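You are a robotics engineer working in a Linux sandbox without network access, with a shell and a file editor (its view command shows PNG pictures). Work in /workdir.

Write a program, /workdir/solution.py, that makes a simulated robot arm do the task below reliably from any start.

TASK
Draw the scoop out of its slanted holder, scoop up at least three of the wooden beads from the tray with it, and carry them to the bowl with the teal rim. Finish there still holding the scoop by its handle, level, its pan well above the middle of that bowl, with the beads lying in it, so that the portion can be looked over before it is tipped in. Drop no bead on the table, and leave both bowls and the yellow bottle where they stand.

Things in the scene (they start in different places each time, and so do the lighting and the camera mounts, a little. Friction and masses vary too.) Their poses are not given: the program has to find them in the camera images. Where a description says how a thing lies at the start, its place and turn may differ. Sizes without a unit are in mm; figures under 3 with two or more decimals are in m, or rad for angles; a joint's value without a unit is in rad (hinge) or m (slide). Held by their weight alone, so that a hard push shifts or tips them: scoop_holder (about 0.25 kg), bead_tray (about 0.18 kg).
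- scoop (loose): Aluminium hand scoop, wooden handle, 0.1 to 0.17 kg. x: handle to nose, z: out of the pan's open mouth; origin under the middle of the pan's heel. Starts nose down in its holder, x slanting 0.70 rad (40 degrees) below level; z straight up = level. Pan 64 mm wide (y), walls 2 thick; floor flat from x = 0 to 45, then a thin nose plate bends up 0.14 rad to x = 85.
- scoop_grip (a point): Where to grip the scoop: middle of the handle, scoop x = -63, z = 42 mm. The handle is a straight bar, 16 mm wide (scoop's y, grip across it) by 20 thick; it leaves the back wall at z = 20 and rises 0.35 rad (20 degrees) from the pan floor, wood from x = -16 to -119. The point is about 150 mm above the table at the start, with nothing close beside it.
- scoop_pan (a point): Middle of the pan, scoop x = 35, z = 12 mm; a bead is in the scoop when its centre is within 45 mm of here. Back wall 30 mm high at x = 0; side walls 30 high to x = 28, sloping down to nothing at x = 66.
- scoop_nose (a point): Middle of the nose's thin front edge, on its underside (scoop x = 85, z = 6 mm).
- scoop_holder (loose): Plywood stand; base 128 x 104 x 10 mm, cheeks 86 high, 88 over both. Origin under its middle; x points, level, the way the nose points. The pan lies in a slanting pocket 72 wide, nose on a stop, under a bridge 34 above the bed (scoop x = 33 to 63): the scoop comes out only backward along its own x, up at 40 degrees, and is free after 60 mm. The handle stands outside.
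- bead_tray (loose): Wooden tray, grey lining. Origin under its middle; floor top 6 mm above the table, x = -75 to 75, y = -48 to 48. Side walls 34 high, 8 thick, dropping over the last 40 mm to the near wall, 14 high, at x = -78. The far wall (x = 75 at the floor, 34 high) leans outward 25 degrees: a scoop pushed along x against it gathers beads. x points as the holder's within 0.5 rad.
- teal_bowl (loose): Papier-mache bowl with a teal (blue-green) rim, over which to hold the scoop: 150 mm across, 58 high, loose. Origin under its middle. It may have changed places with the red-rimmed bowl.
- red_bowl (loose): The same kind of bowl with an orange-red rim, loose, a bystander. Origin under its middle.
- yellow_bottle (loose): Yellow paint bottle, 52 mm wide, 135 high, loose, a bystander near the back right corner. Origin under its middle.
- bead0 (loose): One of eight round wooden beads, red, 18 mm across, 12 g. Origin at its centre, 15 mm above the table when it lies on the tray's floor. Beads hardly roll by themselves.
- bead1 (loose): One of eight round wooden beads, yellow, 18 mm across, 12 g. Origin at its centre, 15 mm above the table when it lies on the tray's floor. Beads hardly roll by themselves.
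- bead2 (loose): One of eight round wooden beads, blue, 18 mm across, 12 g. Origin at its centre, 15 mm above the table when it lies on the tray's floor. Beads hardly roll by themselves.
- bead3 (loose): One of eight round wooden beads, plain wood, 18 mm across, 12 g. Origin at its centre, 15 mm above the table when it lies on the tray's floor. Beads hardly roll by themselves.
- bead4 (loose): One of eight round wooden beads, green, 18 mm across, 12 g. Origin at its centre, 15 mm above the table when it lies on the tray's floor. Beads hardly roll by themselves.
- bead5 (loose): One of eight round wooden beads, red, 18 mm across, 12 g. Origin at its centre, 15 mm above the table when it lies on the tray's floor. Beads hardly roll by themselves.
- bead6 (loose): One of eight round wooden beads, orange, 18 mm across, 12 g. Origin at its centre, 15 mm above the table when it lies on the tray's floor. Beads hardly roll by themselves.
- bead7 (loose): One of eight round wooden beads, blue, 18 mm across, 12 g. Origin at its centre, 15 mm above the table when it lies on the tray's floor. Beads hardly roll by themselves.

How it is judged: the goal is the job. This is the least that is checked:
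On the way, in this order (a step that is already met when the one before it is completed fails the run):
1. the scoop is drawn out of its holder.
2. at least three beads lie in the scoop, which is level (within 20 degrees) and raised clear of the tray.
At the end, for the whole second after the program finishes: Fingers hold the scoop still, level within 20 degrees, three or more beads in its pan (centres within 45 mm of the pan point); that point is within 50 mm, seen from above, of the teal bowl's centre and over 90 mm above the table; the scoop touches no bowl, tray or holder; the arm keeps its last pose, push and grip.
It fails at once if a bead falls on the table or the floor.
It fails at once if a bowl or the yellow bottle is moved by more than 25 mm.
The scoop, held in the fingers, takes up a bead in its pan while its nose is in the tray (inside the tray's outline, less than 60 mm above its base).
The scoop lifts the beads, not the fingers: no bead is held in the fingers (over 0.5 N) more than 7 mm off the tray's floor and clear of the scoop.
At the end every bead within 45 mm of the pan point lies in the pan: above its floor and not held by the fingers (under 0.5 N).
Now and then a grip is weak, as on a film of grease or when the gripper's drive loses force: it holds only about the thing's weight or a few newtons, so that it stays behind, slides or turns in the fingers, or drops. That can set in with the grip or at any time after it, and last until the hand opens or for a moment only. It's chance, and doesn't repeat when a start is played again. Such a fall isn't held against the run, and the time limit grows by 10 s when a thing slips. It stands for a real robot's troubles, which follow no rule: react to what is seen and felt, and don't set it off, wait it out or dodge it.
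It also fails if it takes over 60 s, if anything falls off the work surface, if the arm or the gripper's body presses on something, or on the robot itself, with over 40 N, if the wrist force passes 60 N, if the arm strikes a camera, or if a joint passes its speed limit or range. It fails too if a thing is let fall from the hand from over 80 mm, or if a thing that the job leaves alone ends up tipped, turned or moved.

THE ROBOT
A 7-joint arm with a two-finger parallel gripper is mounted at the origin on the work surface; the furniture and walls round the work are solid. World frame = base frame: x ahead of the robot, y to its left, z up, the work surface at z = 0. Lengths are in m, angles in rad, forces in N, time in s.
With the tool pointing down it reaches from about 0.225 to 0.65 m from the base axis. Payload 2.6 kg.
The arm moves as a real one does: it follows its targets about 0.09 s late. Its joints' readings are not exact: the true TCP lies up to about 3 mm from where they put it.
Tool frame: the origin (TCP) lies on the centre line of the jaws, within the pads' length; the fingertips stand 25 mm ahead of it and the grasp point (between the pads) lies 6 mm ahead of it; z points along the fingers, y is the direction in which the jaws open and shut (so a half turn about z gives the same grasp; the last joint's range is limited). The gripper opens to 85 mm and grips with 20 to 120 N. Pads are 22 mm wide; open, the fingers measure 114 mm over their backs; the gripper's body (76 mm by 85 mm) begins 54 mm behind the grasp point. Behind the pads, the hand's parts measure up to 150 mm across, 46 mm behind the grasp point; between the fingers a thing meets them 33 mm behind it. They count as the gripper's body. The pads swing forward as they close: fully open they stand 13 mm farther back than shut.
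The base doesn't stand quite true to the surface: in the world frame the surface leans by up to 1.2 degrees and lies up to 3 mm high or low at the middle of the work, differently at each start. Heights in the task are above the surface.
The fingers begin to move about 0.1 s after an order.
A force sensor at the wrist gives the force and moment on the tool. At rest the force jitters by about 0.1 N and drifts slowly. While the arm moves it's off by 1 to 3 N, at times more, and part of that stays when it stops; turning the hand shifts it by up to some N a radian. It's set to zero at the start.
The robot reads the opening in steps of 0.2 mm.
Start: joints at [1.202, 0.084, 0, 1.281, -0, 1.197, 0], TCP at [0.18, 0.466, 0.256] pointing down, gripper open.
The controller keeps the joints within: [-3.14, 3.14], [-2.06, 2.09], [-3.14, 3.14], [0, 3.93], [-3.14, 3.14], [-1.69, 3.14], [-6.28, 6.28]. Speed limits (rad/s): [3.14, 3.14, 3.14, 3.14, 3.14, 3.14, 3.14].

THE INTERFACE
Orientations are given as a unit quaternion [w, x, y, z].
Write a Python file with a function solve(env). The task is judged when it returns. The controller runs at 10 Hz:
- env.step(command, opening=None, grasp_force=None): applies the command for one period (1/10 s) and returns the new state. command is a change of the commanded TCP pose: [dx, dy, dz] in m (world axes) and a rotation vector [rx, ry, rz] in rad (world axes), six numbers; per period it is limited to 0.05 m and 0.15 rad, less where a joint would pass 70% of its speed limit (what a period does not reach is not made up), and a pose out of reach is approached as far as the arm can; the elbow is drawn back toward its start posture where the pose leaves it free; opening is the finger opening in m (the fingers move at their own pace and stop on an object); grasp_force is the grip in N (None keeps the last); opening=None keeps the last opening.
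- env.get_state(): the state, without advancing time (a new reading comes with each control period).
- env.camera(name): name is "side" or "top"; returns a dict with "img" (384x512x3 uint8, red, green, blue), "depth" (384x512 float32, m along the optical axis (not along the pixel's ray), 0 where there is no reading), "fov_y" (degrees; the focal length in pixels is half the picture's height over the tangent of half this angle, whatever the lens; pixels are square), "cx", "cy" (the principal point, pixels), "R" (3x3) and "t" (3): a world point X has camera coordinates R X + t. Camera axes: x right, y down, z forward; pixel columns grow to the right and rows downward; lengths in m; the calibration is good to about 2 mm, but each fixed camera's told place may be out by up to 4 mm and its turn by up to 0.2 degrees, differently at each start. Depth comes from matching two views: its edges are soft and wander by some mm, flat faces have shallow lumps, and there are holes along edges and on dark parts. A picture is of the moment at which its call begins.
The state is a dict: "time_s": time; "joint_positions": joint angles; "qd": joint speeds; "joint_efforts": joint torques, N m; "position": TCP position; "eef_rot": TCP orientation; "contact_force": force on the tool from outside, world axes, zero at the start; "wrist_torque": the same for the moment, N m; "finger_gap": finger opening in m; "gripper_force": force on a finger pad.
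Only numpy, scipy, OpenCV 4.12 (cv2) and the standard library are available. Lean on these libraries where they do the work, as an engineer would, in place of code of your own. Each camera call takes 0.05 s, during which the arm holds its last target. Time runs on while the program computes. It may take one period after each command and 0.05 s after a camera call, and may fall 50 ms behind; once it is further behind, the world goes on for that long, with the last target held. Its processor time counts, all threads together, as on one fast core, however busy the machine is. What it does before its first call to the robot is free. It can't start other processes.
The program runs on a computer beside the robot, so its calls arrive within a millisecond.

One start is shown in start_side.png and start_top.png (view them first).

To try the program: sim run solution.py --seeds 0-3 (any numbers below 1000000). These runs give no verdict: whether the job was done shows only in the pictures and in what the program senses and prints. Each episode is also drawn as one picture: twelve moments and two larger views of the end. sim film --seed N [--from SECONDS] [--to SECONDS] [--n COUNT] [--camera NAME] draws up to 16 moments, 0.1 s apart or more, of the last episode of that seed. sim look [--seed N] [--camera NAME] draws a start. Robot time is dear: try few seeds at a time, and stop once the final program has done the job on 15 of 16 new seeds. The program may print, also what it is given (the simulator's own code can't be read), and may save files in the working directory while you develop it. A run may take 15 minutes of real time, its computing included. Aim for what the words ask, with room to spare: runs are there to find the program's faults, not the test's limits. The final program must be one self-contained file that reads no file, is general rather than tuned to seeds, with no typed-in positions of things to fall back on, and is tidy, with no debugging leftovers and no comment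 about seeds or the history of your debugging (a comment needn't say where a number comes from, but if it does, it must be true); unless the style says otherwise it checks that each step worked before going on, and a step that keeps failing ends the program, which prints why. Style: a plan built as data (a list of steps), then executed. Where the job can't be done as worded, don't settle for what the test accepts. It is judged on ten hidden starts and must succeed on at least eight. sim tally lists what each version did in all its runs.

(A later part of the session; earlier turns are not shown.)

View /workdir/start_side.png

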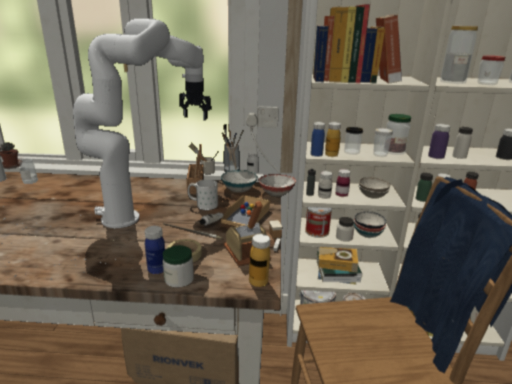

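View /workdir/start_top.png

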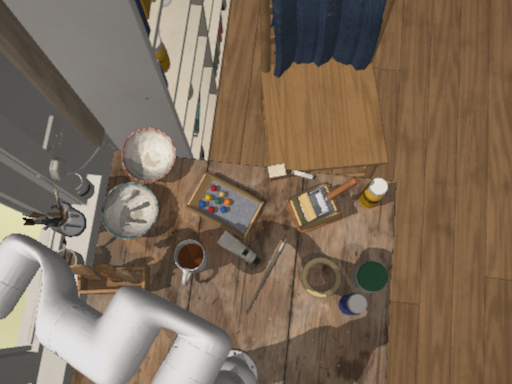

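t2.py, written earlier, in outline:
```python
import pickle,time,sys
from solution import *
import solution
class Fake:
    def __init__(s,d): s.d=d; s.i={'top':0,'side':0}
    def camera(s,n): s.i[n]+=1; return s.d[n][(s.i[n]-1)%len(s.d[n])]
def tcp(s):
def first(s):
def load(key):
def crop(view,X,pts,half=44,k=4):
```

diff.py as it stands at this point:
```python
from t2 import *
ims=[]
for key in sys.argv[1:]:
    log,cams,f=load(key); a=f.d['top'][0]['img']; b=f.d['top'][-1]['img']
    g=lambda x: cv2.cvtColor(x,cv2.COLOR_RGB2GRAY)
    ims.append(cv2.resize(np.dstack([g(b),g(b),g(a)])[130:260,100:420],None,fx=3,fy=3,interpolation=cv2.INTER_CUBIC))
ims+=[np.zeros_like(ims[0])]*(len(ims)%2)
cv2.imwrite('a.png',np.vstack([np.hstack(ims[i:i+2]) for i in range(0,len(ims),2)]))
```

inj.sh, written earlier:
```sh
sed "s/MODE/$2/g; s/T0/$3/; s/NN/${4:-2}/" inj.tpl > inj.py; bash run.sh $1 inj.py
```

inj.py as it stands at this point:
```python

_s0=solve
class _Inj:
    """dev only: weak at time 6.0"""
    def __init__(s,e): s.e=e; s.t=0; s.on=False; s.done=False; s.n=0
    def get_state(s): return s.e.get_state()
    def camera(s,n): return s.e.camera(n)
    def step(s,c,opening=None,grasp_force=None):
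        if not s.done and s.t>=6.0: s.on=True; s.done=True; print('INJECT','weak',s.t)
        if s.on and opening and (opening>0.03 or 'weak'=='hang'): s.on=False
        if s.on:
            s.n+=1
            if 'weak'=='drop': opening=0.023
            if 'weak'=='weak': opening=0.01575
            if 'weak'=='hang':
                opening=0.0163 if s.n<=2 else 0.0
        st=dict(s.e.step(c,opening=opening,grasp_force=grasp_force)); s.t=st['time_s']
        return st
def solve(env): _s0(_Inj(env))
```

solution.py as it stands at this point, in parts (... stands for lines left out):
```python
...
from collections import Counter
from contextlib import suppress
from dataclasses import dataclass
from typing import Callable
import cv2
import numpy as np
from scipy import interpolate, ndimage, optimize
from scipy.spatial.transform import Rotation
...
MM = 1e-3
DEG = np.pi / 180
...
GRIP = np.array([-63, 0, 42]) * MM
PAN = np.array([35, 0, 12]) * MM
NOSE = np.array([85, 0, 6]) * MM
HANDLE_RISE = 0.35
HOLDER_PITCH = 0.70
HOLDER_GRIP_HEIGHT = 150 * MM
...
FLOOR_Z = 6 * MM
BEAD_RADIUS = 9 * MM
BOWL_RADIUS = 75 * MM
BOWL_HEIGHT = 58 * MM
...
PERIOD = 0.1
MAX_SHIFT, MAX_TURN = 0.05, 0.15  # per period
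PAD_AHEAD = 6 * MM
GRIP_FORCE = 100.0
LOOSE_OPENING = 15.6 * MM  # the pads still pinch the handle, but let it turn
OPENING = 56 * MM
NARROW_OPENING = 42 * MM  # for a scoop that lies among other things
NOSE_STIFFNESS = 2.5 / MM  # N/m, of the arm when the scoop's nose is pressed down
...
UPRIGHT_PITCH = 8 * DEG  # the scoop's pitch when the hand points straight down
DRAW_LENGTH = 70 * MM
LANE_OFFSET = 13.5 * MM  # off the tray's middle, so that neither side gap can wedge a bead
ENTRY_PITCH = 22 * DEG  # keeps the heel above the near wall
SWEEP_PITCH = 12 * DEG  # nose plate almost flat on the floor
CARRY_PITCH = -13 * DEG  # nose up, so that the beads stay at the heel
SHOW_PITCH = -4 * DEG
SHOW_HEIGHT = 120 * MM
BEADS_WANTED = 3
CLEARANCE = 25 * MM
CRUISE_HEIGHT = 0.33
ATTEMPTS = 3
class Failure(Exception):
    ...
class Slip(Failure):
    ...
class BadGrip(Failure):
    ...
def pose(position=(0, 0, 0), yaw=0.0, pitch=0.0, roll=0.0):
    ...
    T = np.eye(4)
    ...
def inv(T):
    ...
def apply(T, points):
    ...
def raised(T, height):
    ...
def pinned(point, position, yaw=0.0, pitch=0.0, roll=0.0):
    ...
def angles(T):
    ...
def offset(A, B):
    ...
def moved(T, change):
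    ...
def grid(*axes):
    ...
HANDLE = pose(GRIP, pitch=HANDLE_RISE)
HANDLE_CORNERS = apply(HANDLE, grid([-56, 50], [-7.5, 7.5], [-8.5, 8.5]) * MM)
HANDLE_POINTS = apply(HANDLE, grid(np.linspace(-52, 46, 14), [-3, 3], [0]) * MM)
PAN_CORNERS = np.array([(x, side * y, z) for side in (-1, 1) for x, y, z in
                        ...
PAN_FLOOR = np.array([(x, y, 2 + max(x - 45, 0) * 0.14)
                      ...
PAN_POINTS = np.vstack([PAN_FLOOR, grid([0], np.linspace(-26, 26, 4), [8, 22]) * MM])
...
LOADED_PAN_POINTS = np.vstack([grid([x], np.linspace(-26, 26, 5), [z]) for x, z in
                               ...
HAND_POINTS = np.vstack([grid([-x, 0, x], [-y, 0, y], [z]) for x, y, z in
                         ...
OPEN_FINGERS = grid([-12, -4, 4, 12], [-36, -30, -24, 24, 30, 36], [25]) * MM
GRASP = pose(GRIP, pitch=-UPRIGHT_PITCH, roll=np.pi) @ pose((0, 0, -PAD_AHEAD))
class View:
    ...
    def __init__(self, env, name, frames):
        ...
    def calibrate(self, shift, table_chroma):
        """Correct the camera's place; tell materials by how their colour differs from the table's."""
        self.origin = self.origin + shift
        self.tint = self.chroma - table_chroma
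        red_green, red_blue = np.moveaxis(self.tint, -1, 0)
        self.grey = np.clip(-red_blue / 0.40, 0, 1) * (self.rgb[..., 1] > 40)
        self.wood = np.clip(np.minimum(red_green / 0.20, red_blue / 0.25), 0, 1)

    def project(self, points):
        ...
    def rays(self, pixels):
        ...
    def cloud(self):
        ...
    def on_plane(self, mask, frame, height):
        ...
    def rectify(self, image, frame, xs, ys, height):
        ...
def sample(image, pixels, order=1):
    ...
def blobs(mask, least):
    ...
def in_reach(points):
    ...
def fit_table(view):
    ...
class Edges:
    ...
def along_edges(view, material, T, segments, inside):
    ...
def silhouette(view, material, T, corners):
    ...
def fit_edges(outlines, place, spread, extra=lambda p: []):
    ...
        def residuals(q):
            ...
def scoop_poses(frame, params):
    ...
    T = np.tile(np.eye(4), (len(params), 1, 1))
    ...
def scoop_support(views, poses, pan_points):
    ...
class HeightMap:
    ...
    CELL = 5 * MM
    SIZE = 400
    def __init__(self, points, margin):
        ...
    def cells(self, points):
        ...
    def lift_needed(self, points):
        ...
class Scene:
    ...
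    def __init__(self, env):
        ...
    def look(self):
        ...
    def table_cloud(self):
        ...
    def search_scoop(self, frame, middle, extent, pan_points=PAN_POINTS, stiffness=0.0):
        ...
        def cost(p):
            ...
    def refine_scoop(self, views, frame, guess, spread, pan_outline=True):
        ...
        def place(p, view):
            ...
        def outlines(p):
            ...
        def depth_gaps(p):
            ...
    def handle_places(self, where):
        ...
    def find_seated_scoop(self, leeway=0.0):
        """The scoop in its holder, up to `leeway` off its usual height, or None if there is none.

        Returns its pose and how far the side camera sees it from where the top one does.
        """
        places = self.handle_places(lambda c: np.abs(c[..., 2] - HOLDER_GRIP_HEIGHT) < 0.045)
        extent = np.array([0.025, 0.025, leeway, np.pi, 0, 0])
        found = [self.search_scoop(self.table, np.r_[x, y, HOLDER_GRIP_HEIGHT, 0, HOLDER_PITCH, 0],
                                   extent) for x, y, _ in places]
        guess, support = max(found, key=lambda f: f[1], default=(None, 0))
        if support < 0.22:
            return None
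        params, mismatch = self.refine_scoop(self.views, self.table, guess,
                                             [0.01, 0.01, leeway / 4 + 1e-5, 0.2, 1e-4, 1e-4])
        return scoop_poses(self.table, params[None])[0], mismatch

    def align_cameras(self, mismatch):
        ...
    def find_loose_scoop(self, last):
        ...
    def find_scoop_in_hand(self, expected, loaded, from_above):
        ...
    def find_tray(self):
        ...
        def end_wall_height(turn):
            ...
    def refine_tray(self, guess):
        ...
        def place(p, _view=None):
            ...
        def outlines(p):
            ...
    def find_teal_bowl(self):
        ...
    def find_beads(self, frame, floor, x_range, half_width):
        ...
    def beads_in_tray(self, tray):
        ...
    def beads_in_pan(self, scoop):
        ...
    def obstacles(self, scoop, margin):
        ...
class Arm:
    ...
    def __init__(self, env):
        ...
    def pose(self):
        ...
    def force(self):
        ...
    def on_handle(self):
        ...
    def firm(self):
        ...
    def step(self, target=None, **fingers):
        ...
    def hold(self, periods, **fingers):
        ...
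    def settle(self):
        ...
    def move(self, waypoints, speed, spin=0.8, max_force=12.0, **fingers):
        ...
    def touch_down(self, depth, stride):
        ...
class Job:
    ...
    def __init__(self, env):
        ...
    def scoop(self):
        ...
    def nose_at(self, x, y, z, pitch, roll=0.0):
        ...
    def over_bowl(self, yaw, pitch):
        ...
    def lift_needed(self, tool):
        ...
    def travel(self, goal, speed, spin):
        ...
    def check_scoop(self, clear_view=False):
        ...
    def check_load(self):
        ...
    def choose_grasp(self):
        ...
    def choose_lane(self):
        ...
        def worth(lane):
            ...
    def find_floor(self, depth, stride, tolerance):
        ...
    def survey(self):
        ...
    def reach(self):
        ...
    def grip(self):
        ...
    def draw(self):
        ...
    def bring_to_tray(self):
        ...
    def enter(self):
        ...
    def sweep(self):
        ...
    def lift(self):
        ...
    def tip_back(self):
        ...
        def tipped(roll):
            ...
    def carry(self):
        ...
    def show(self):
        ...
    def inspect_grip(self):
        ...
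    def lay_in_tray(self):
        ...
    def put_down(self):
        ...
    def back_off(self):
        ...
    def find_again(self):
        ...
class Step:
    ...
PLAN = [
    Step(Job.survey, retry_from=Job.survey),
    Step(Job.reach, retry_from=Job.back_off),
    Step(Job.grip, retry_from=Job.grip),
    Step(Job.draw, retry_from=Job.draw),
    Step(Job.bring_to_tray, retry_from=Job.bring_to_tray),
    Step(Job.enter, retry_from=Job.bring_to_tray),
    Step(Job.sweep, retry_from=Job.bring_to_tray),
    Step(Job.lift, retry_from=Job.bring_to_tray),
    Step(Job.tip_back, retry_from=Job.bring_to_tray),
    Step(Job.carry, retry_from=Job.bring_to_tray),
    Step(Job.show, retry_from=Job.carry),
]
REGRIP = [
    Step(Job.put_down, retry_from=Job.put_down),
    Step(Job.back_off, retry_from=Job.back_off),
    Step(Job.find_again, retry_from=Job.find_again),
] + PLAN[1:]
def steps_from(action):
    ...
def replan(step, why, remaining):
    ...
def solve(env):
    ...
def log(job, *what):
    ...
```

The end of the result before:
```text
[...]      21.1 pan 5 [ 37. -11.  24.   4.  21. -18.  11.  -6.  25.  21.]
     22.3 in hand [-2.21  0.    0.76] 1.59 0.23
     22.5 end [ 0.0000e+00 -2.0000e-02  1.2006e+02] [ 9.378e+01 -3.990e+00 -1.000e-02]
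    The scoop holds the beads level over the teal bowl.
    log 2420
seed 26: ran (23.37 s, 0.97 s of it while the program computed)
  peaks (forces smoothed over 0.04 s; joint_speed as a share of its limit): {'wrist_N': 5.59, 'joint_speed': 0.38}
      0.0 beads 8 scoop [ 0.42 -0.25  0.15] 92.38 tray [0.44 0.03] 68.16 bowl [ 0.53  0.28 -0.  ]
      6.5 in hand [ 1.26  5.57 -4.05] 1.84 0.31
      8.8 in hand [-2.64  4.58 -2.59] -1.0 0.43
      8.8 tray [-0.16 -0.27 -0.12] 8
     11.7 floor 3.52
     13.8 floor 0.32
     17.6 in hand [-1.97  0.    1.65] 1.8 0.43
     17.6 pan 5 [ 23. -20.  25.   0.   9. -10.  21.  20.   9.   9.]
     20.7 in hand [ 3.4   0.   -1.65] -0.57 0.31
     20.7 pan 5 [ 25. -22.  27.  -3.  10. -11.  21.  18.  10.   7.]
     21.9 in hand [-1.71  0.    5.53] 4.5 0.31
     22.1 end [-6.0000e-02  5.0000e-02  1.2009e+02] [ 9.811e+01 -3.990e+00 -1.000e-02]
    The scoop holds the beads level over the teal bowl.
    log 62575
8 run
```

```bash
cd /workdir; cat > ver.py <<'E'
from t2 import *
ims=[]
for key in sys.argv[1:]:
    log,cams,f=load(key); s=Scene(f); first(s); Y=s.find_tray(); B=s.find_teal_bowl(); looks=[]
    for n,st,c in cams[6::2]:
        s.look(); looks.append((st,s.top))
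    near=[v for st,v in looks if 0.0<apply(inv(Y)@tcp(st)@inv(GRASP),PAN)[0]<0.07 and abs(apply(inv(Y)@tcp(st)@inv(GRASP),PAN)[1])<.03]
    a=crop(near[-1] if near else looks[-1][1],apply(Y,[.025,0,0]),[],40,3); b=crop(looks[-1][1],B,[],40,3); cv2.putText(a,str(key),(3,15),0,0.6,(0,255,0),2)
    ims.append(np.hstack([a,b]))
ims+=[np.zeros_like(ims[0])]*(-len(ims)%4)
cv2.imwrite('a.png',np.vstack([np.hstack(ims[i:i+4]) for i in range(0,len(ims),4)]))
E
K="5876 14878 8668 25319 61384 58392 2420 62575"; python3 ver.py $K; cp a.png b.png; python3 diff.py $K
cat > marg.py <<'E'
from t2 import *
import glob
for fn in sorted(glob.glob('data/r*.pkl')):
    log,cams,f=load(fn[6:-4]); s=Scene(f)
    places=s.handle_places(lambda c: np.abs(c[..., 2] - HOLDER_GRIP_HEIGHT) < 0.045)
    sup=[round(s.search_scoop(s.table,np.r_[x,y,HOLDER_GRIP_HEIGHT,0,HOLDER_PITCH,0],np.array([.025,.025,0,np.pi,0,0]))[1],2) for x,y,_ in places]
    print(fn,np.array(sorted(sup)[::-1]))
E
OMP_NUM_THREADS=1 python3 marg.py; sim tally | tail -2
```

View /workdir/b.png

View /workdir/a.png

```text
data/r10271.pkl [0.39]
data/r12133.pkl [ 0.38 -0.09]
data/r14355.pkl [ 0.29 -0.08]
data/r14878.pkl [ 0.34 -0.07]
data/r2420.pkl [0.36]
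data/r25319.pkl [0.41]
data/r33973.pkl [0.48]
data/r38444.pkl [0.43]
data/r5265.pkl [0.39]
data/r53789.pkl [0.39]
data/r58392.pkl [0.41]
data/r5876.pkl [0.46]
data/r61384.pkl [ 0.48 -0.08]
data/r62575.pkl [0.42]
data/r65356.pkl [ 0.44 -0.11]
data/r70369.pkl [ 0.43 -0.07]
data/r72448.pkl [0.32]
data/r76592.pkl [0.44]
data/r81104.pkl [0.45]
data/r83275.pkl [ 0.37 -0.1 ]
data/r8668.pkl [0.39]
data/r94720.pkl [ 0.48 -0.11]
data/r988509.pkl [0.39]
data/r9926.pkl [ 0.58 -0.1 ]
version 16, dev.py: 8 runs, on seeds 15,20-26; peak wrist force 6 N, highest fall 3 mm, largest shift of a thing to be left alone 0 mm
The program as it stands hasn't run.
```

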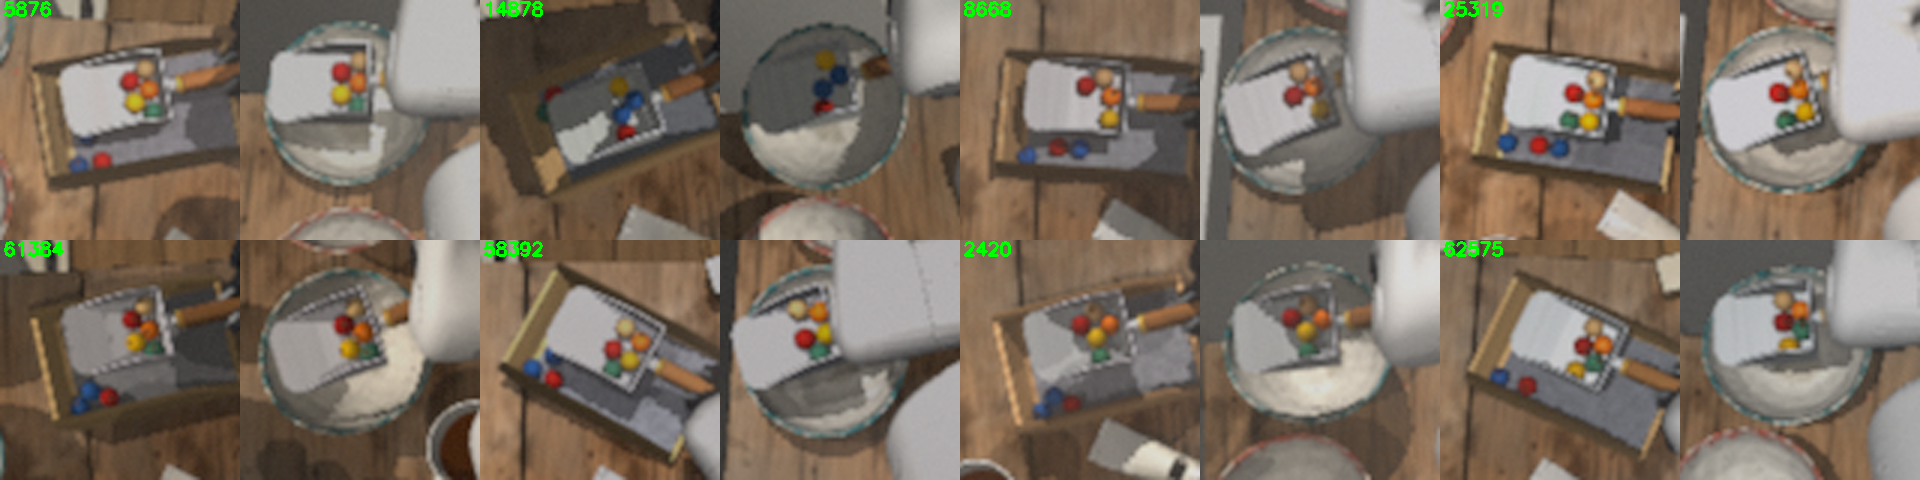

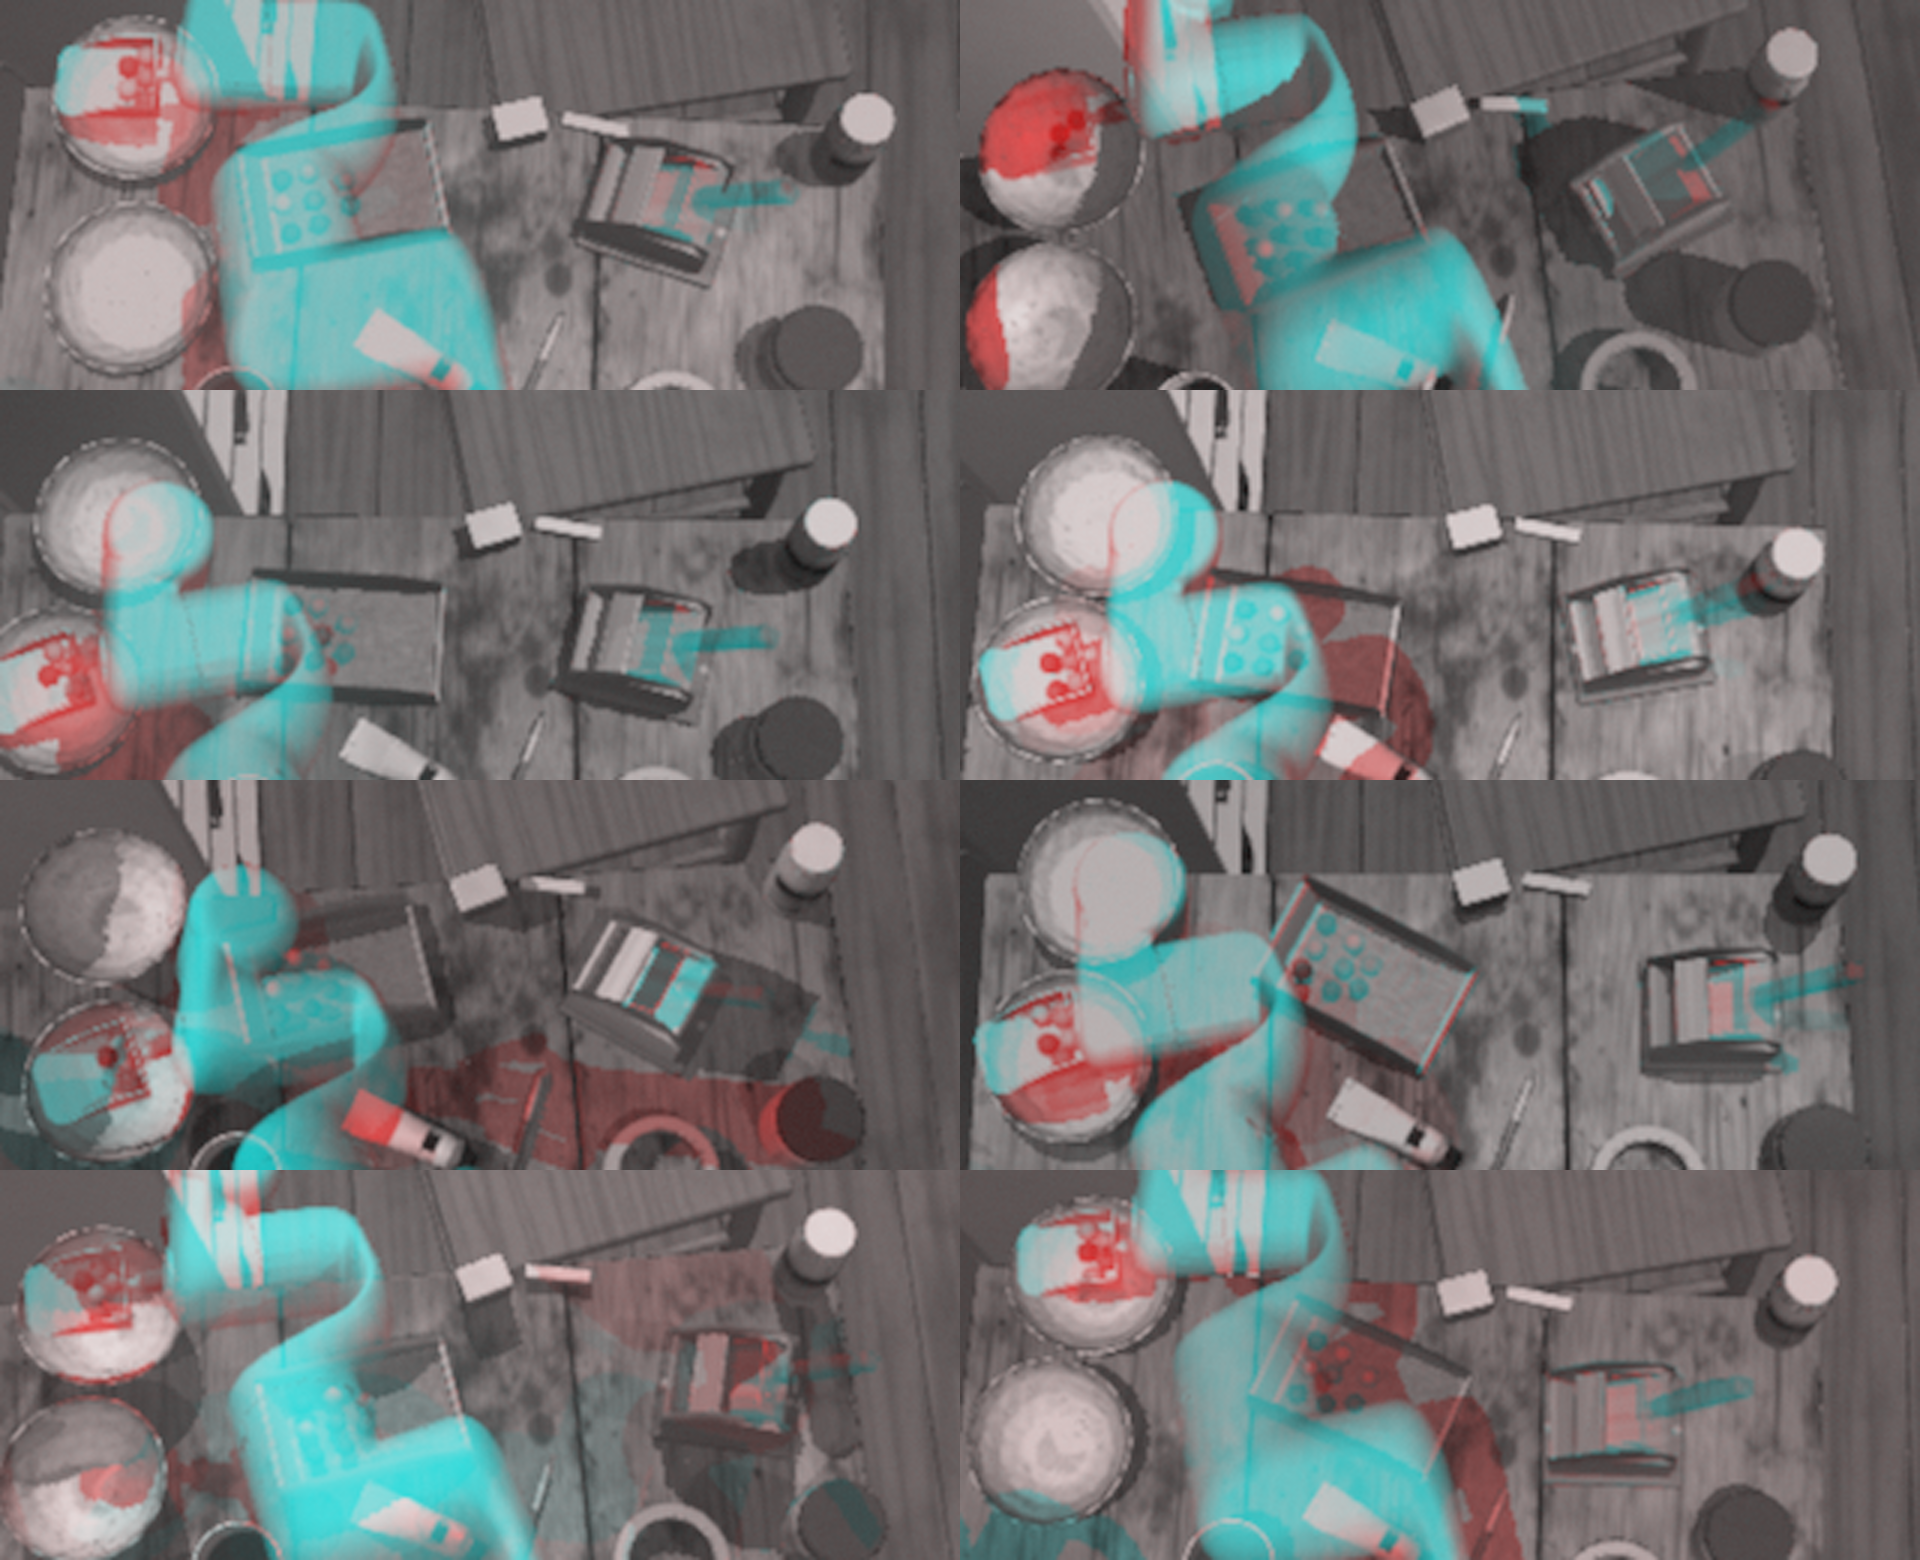

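```bash
cd /workdir; sed -i 's/if support < 0.22:/if support < 0.15:/; s/(self.rgb\[..., 1\] > 40)/(self.rgb[..., 1] > 30)/' solution.py
cat > stress.py <<'E'
from t2 import *
import glob,copy
for key in (14878,61384,2420,14355,72448,58392):
    log,cams,f=load(key); ref=None
    for gain in ((1,1,1),(.65,.65,.65),(1.35,1.35,1.35),(1.1,1,.8),(.85,.95,1.15)):
        g=Fake({n:[dict(c,img=np.clip(c['img']*np.array(gain),0,255).astype(np.uint8)) for c in f.d[n][:3]] for n in f.d})
        try:
            s=Scene(g); T=first(s); Y=s.find_tray(); B=s.find_teal_bowl(); n=len(s.beads_in_tray(Y))
            v=np.r_[apply(T,GRIP)[:2]/MM,angles(T)[0]/DEG,Y[:2,3]/MM,angles(Y)[0]/DEG,B[:2]/MM]
            if ref is None: ref=v
            else: print(key,gain,np.round(v-ref,1),n)
        except Failure as e: print(key,gain,'FAIL',e)
E
OMP_NUM_THREADS=1 python3 stress.py; sed -i 's/opening=0.01575/opening=0.01593/' inj.tpl; bash inj.sh 27 weak 8.3; bash inj.sh 28 drop 16.8
```

```text
14878 (0.65, 0.65, 0.65) [-0.  0.  0. -0.  0.  0.  0.  0.] 8
14878 (1.35, 1.35, 1.35) [ 0.1  0.   0.1  0.1 -0.  -0.   0.   0. ] 8
14878 (1.1, 1, 0.8) [ 0.   0.   0.1 -0.  -0.1 -0.   0.   0. ] 8
14878 (0.85, 0.95, 1.15) [0.1 0.  0.1 0.1 0.1 0.  0.  0. ] 8
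61384 (0.65, 0.65, 0.65) [ 0.   0.  -0.   0.1  0.   0.   0.   2. ] 8
61384 (1.35, 1.35, 1.35) [-0. -0.  0. -0. -0. -0.  0.  2.] 8
61384 (1.1, 1, 0.8) [-0.  0. -0.  0.  0.  0.  0.  0.] 8
61384 (0.85, 0.95, 1.15) [-0. -0.  0. -0. -0.  0.  0.  2.] 8
2420 (0.65, 0.65, 0.65) [-0.1  0.  -0.1  0.   0.   0.   0.   0. ] 8
2420 (1.35, 1.35, 1.35) [ 0.1  0.   0.1  0.  -0.   0.   0.   0. ] 8
2420 (1.1, 1, 0.8) [ 0.  -0.   0.   0.1  0.   0.   0.   0. ] 8
2420 (0.85, 0.95, 1.15) [-0.  -0.  -0.1  0.  -0.   0.   0.   0. ] 8
14355 (0.65, 0.65, 0.65) [ 0.1  0.1  0.1  0.   0.  -0.   0.   0. ] 8
14355 (1.35, 1.35, 1.35) [-0.1 -0.   0.1 -0.1  0.  -0.   0.   0. ] 8
14355 (1.1, 1, 0.8) [0.  0.  0.  0.1 0.  0.  0.  0. ] 8
14355 (0.85, 0.95, 1.15) [ 0.1  0.   0.  -0.  -0.  -0.   0.   0. ] 8
72448 (0.65, 0.65, 0.65) [-0.1  0.1 -0.1 -0.   0.   0.   0.   0. ] 8
72448 (1.35, 1.35, 1.35) [-0.  -0.1 -0.  -0.  -0.  -0.   0.   0. ] 8
72448 (1.1, 1, 0.8) [-0.2  0.  -0.2 -0.  -0.   0.   0.   0. ] 8
72448 (0.85, 0.95, 1.15) [-0.1 -0.  -0.1  0.  -0.  -0.   0.   0. ] 8
58392 (0.65, 0.65, 0.65) [0.2 0.  0.2 0.1 0.  0.  0.  0. ] 8
58392 (1.35, 1.35, 1.35) [-0.2 -0.  -0.1 -0.1 -0.  -0.   0.   0. ] 8
58392 (1.1, 1, 0.8) [ 0.1 -0.   0.1 -0.1  0.  -0.1  0.   0. ] 8
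58392 (0.85, 0.95, 1.15) [-0.1 -0.  -0.1 -0.  -0.   0.   0.   0. ] 8
seed 27: ran (38.44 s, 2.64 s of it while the program computed)
  peaks (forces smoothed over 0.04 s; joint_speed as a share of its limit): {'wrist_N': 5.87, 'joint_speed': 0.4}
      0.0 beads 8 scoop [ 0.39 -0.28  0.15] 59.29 tray [0.45 0.1 ] 91.95 bowl [0.53 0.29 0.01]
      6.5 in hand [ 0.79  1.04 -0.99] 1.16 0.33
    INJECT weak 8.3083
    8.5 s, bring_to_tray: the grip has weakened
      8.7 in hand [-0.94  0.77 -3.74] 18.66 0.44
    8.7 s, inspect_grip: the scoop has slipped too far in the fingers
      9.8 in hand [ 0.86  2.14 -4.32] 28.09 0.43
     15.4 found [ 480.7  -124.43   43.07] [ 9.983e+01 -5.000e-02 -8.900e-01] False
     15.4 grasp 0.0 [0. 0. 0. 0. 0. 0.]
     23.1 in hand [ 1.51  0.59 -2.  ] -2.11 0.32
     24.1 in hand [-0.09 -0.28  4.43] 2.56 0.47
     24.1 tray [-0.02 -0.09 -0.07] 8
     27.3 floor -1.89
     29.6 floor -0.47
     33.4 in hand [-0.63  0.    0.21] 1.28 0.43
     33.4 pan 5 [ 13.  -2.  12.  18.  27.   8.  29. -11.  12. -21.]
     35.7 in hand [ 1.93  0.   -4.72] -0.91 0.34
     35.7 pan 5 [ 11.  19.  11.  -1.  26.   9.  26. -10.  11. -20.]
     36.9 in hand [ 1.16  0.   -4.2 ] -1.89 0.35
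     37.1 end [-3.0000e-02 -7.0000e-02  1.2002e+02] [ 8.886e+01 -3.980e+00 -1.000e-02]
    The scoop holds the beads level over the teal bowl.
    log 72717
1 run
seed 28: ran (42.52 s, 2.42 s of it while the program computed)
  peaks (forces smoothed over 0.04 s; joint_speed as a share of its limit): {'wrist_N': 5.8, 'joint_speed': 0.43}
      0.0 beads 8 scoop [ 0.45 -0.26  0.15] 99.9 tray [0.46 0.04] 75.6 bowl [0.38 0.31 0.  ]
      6.5 in hand [ 0.62  1.21 -1.68] 0.41 0.38
      8.8 in hand [-0.31  2.52 -3.69] 1.45 0.36
      8.8 tray [-0.07 -0.24 -0.09] 8
     12.0 floor -2.09
     14.1 floor 0.3
    INJECT drop 16.8417
    17.0 s, lift: the handle has left the fingers
     19.6 found [453.42 -29.14  39.93] [ 80.8   -9.05 -13.08] False
     19.6 grasp 0.0 [-0.56  0.    3.96  0.    0.    0.  ]
     26.6 in hand [ 1.51 -0.04  1.26] -0.3 0.35
     28.0 in hand [ 0.16  0.21 -2.08] -2.37 0.33
     28.0 tray [-0.34 -0.67 -0.05] 3
     31.0 floor 5.01
     33.0 floor 0.74
     36.8 in hand [-2.41  0.    3.27] 2.45 0.38
     36.8 pan 4 [25. 22.  6. -6. 21.  4.  4. 18.]
     39.8 in hand [-2.29  0.    7.19] 4.19 0.32
     39.8 pan 4 [ 6. -8. 21.  2.  5. 16. 24. 18.]
     41.0 in hand [0.66 0.   7.34] 5.68 0.31
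     41.2 end [-3.0000e-02 -5.0000e-02  1.2002e+02] [109.32  -3.99  -0.  ]
    The scoop holds the beads level over the teal bowl.
    log 13580
1 run
```

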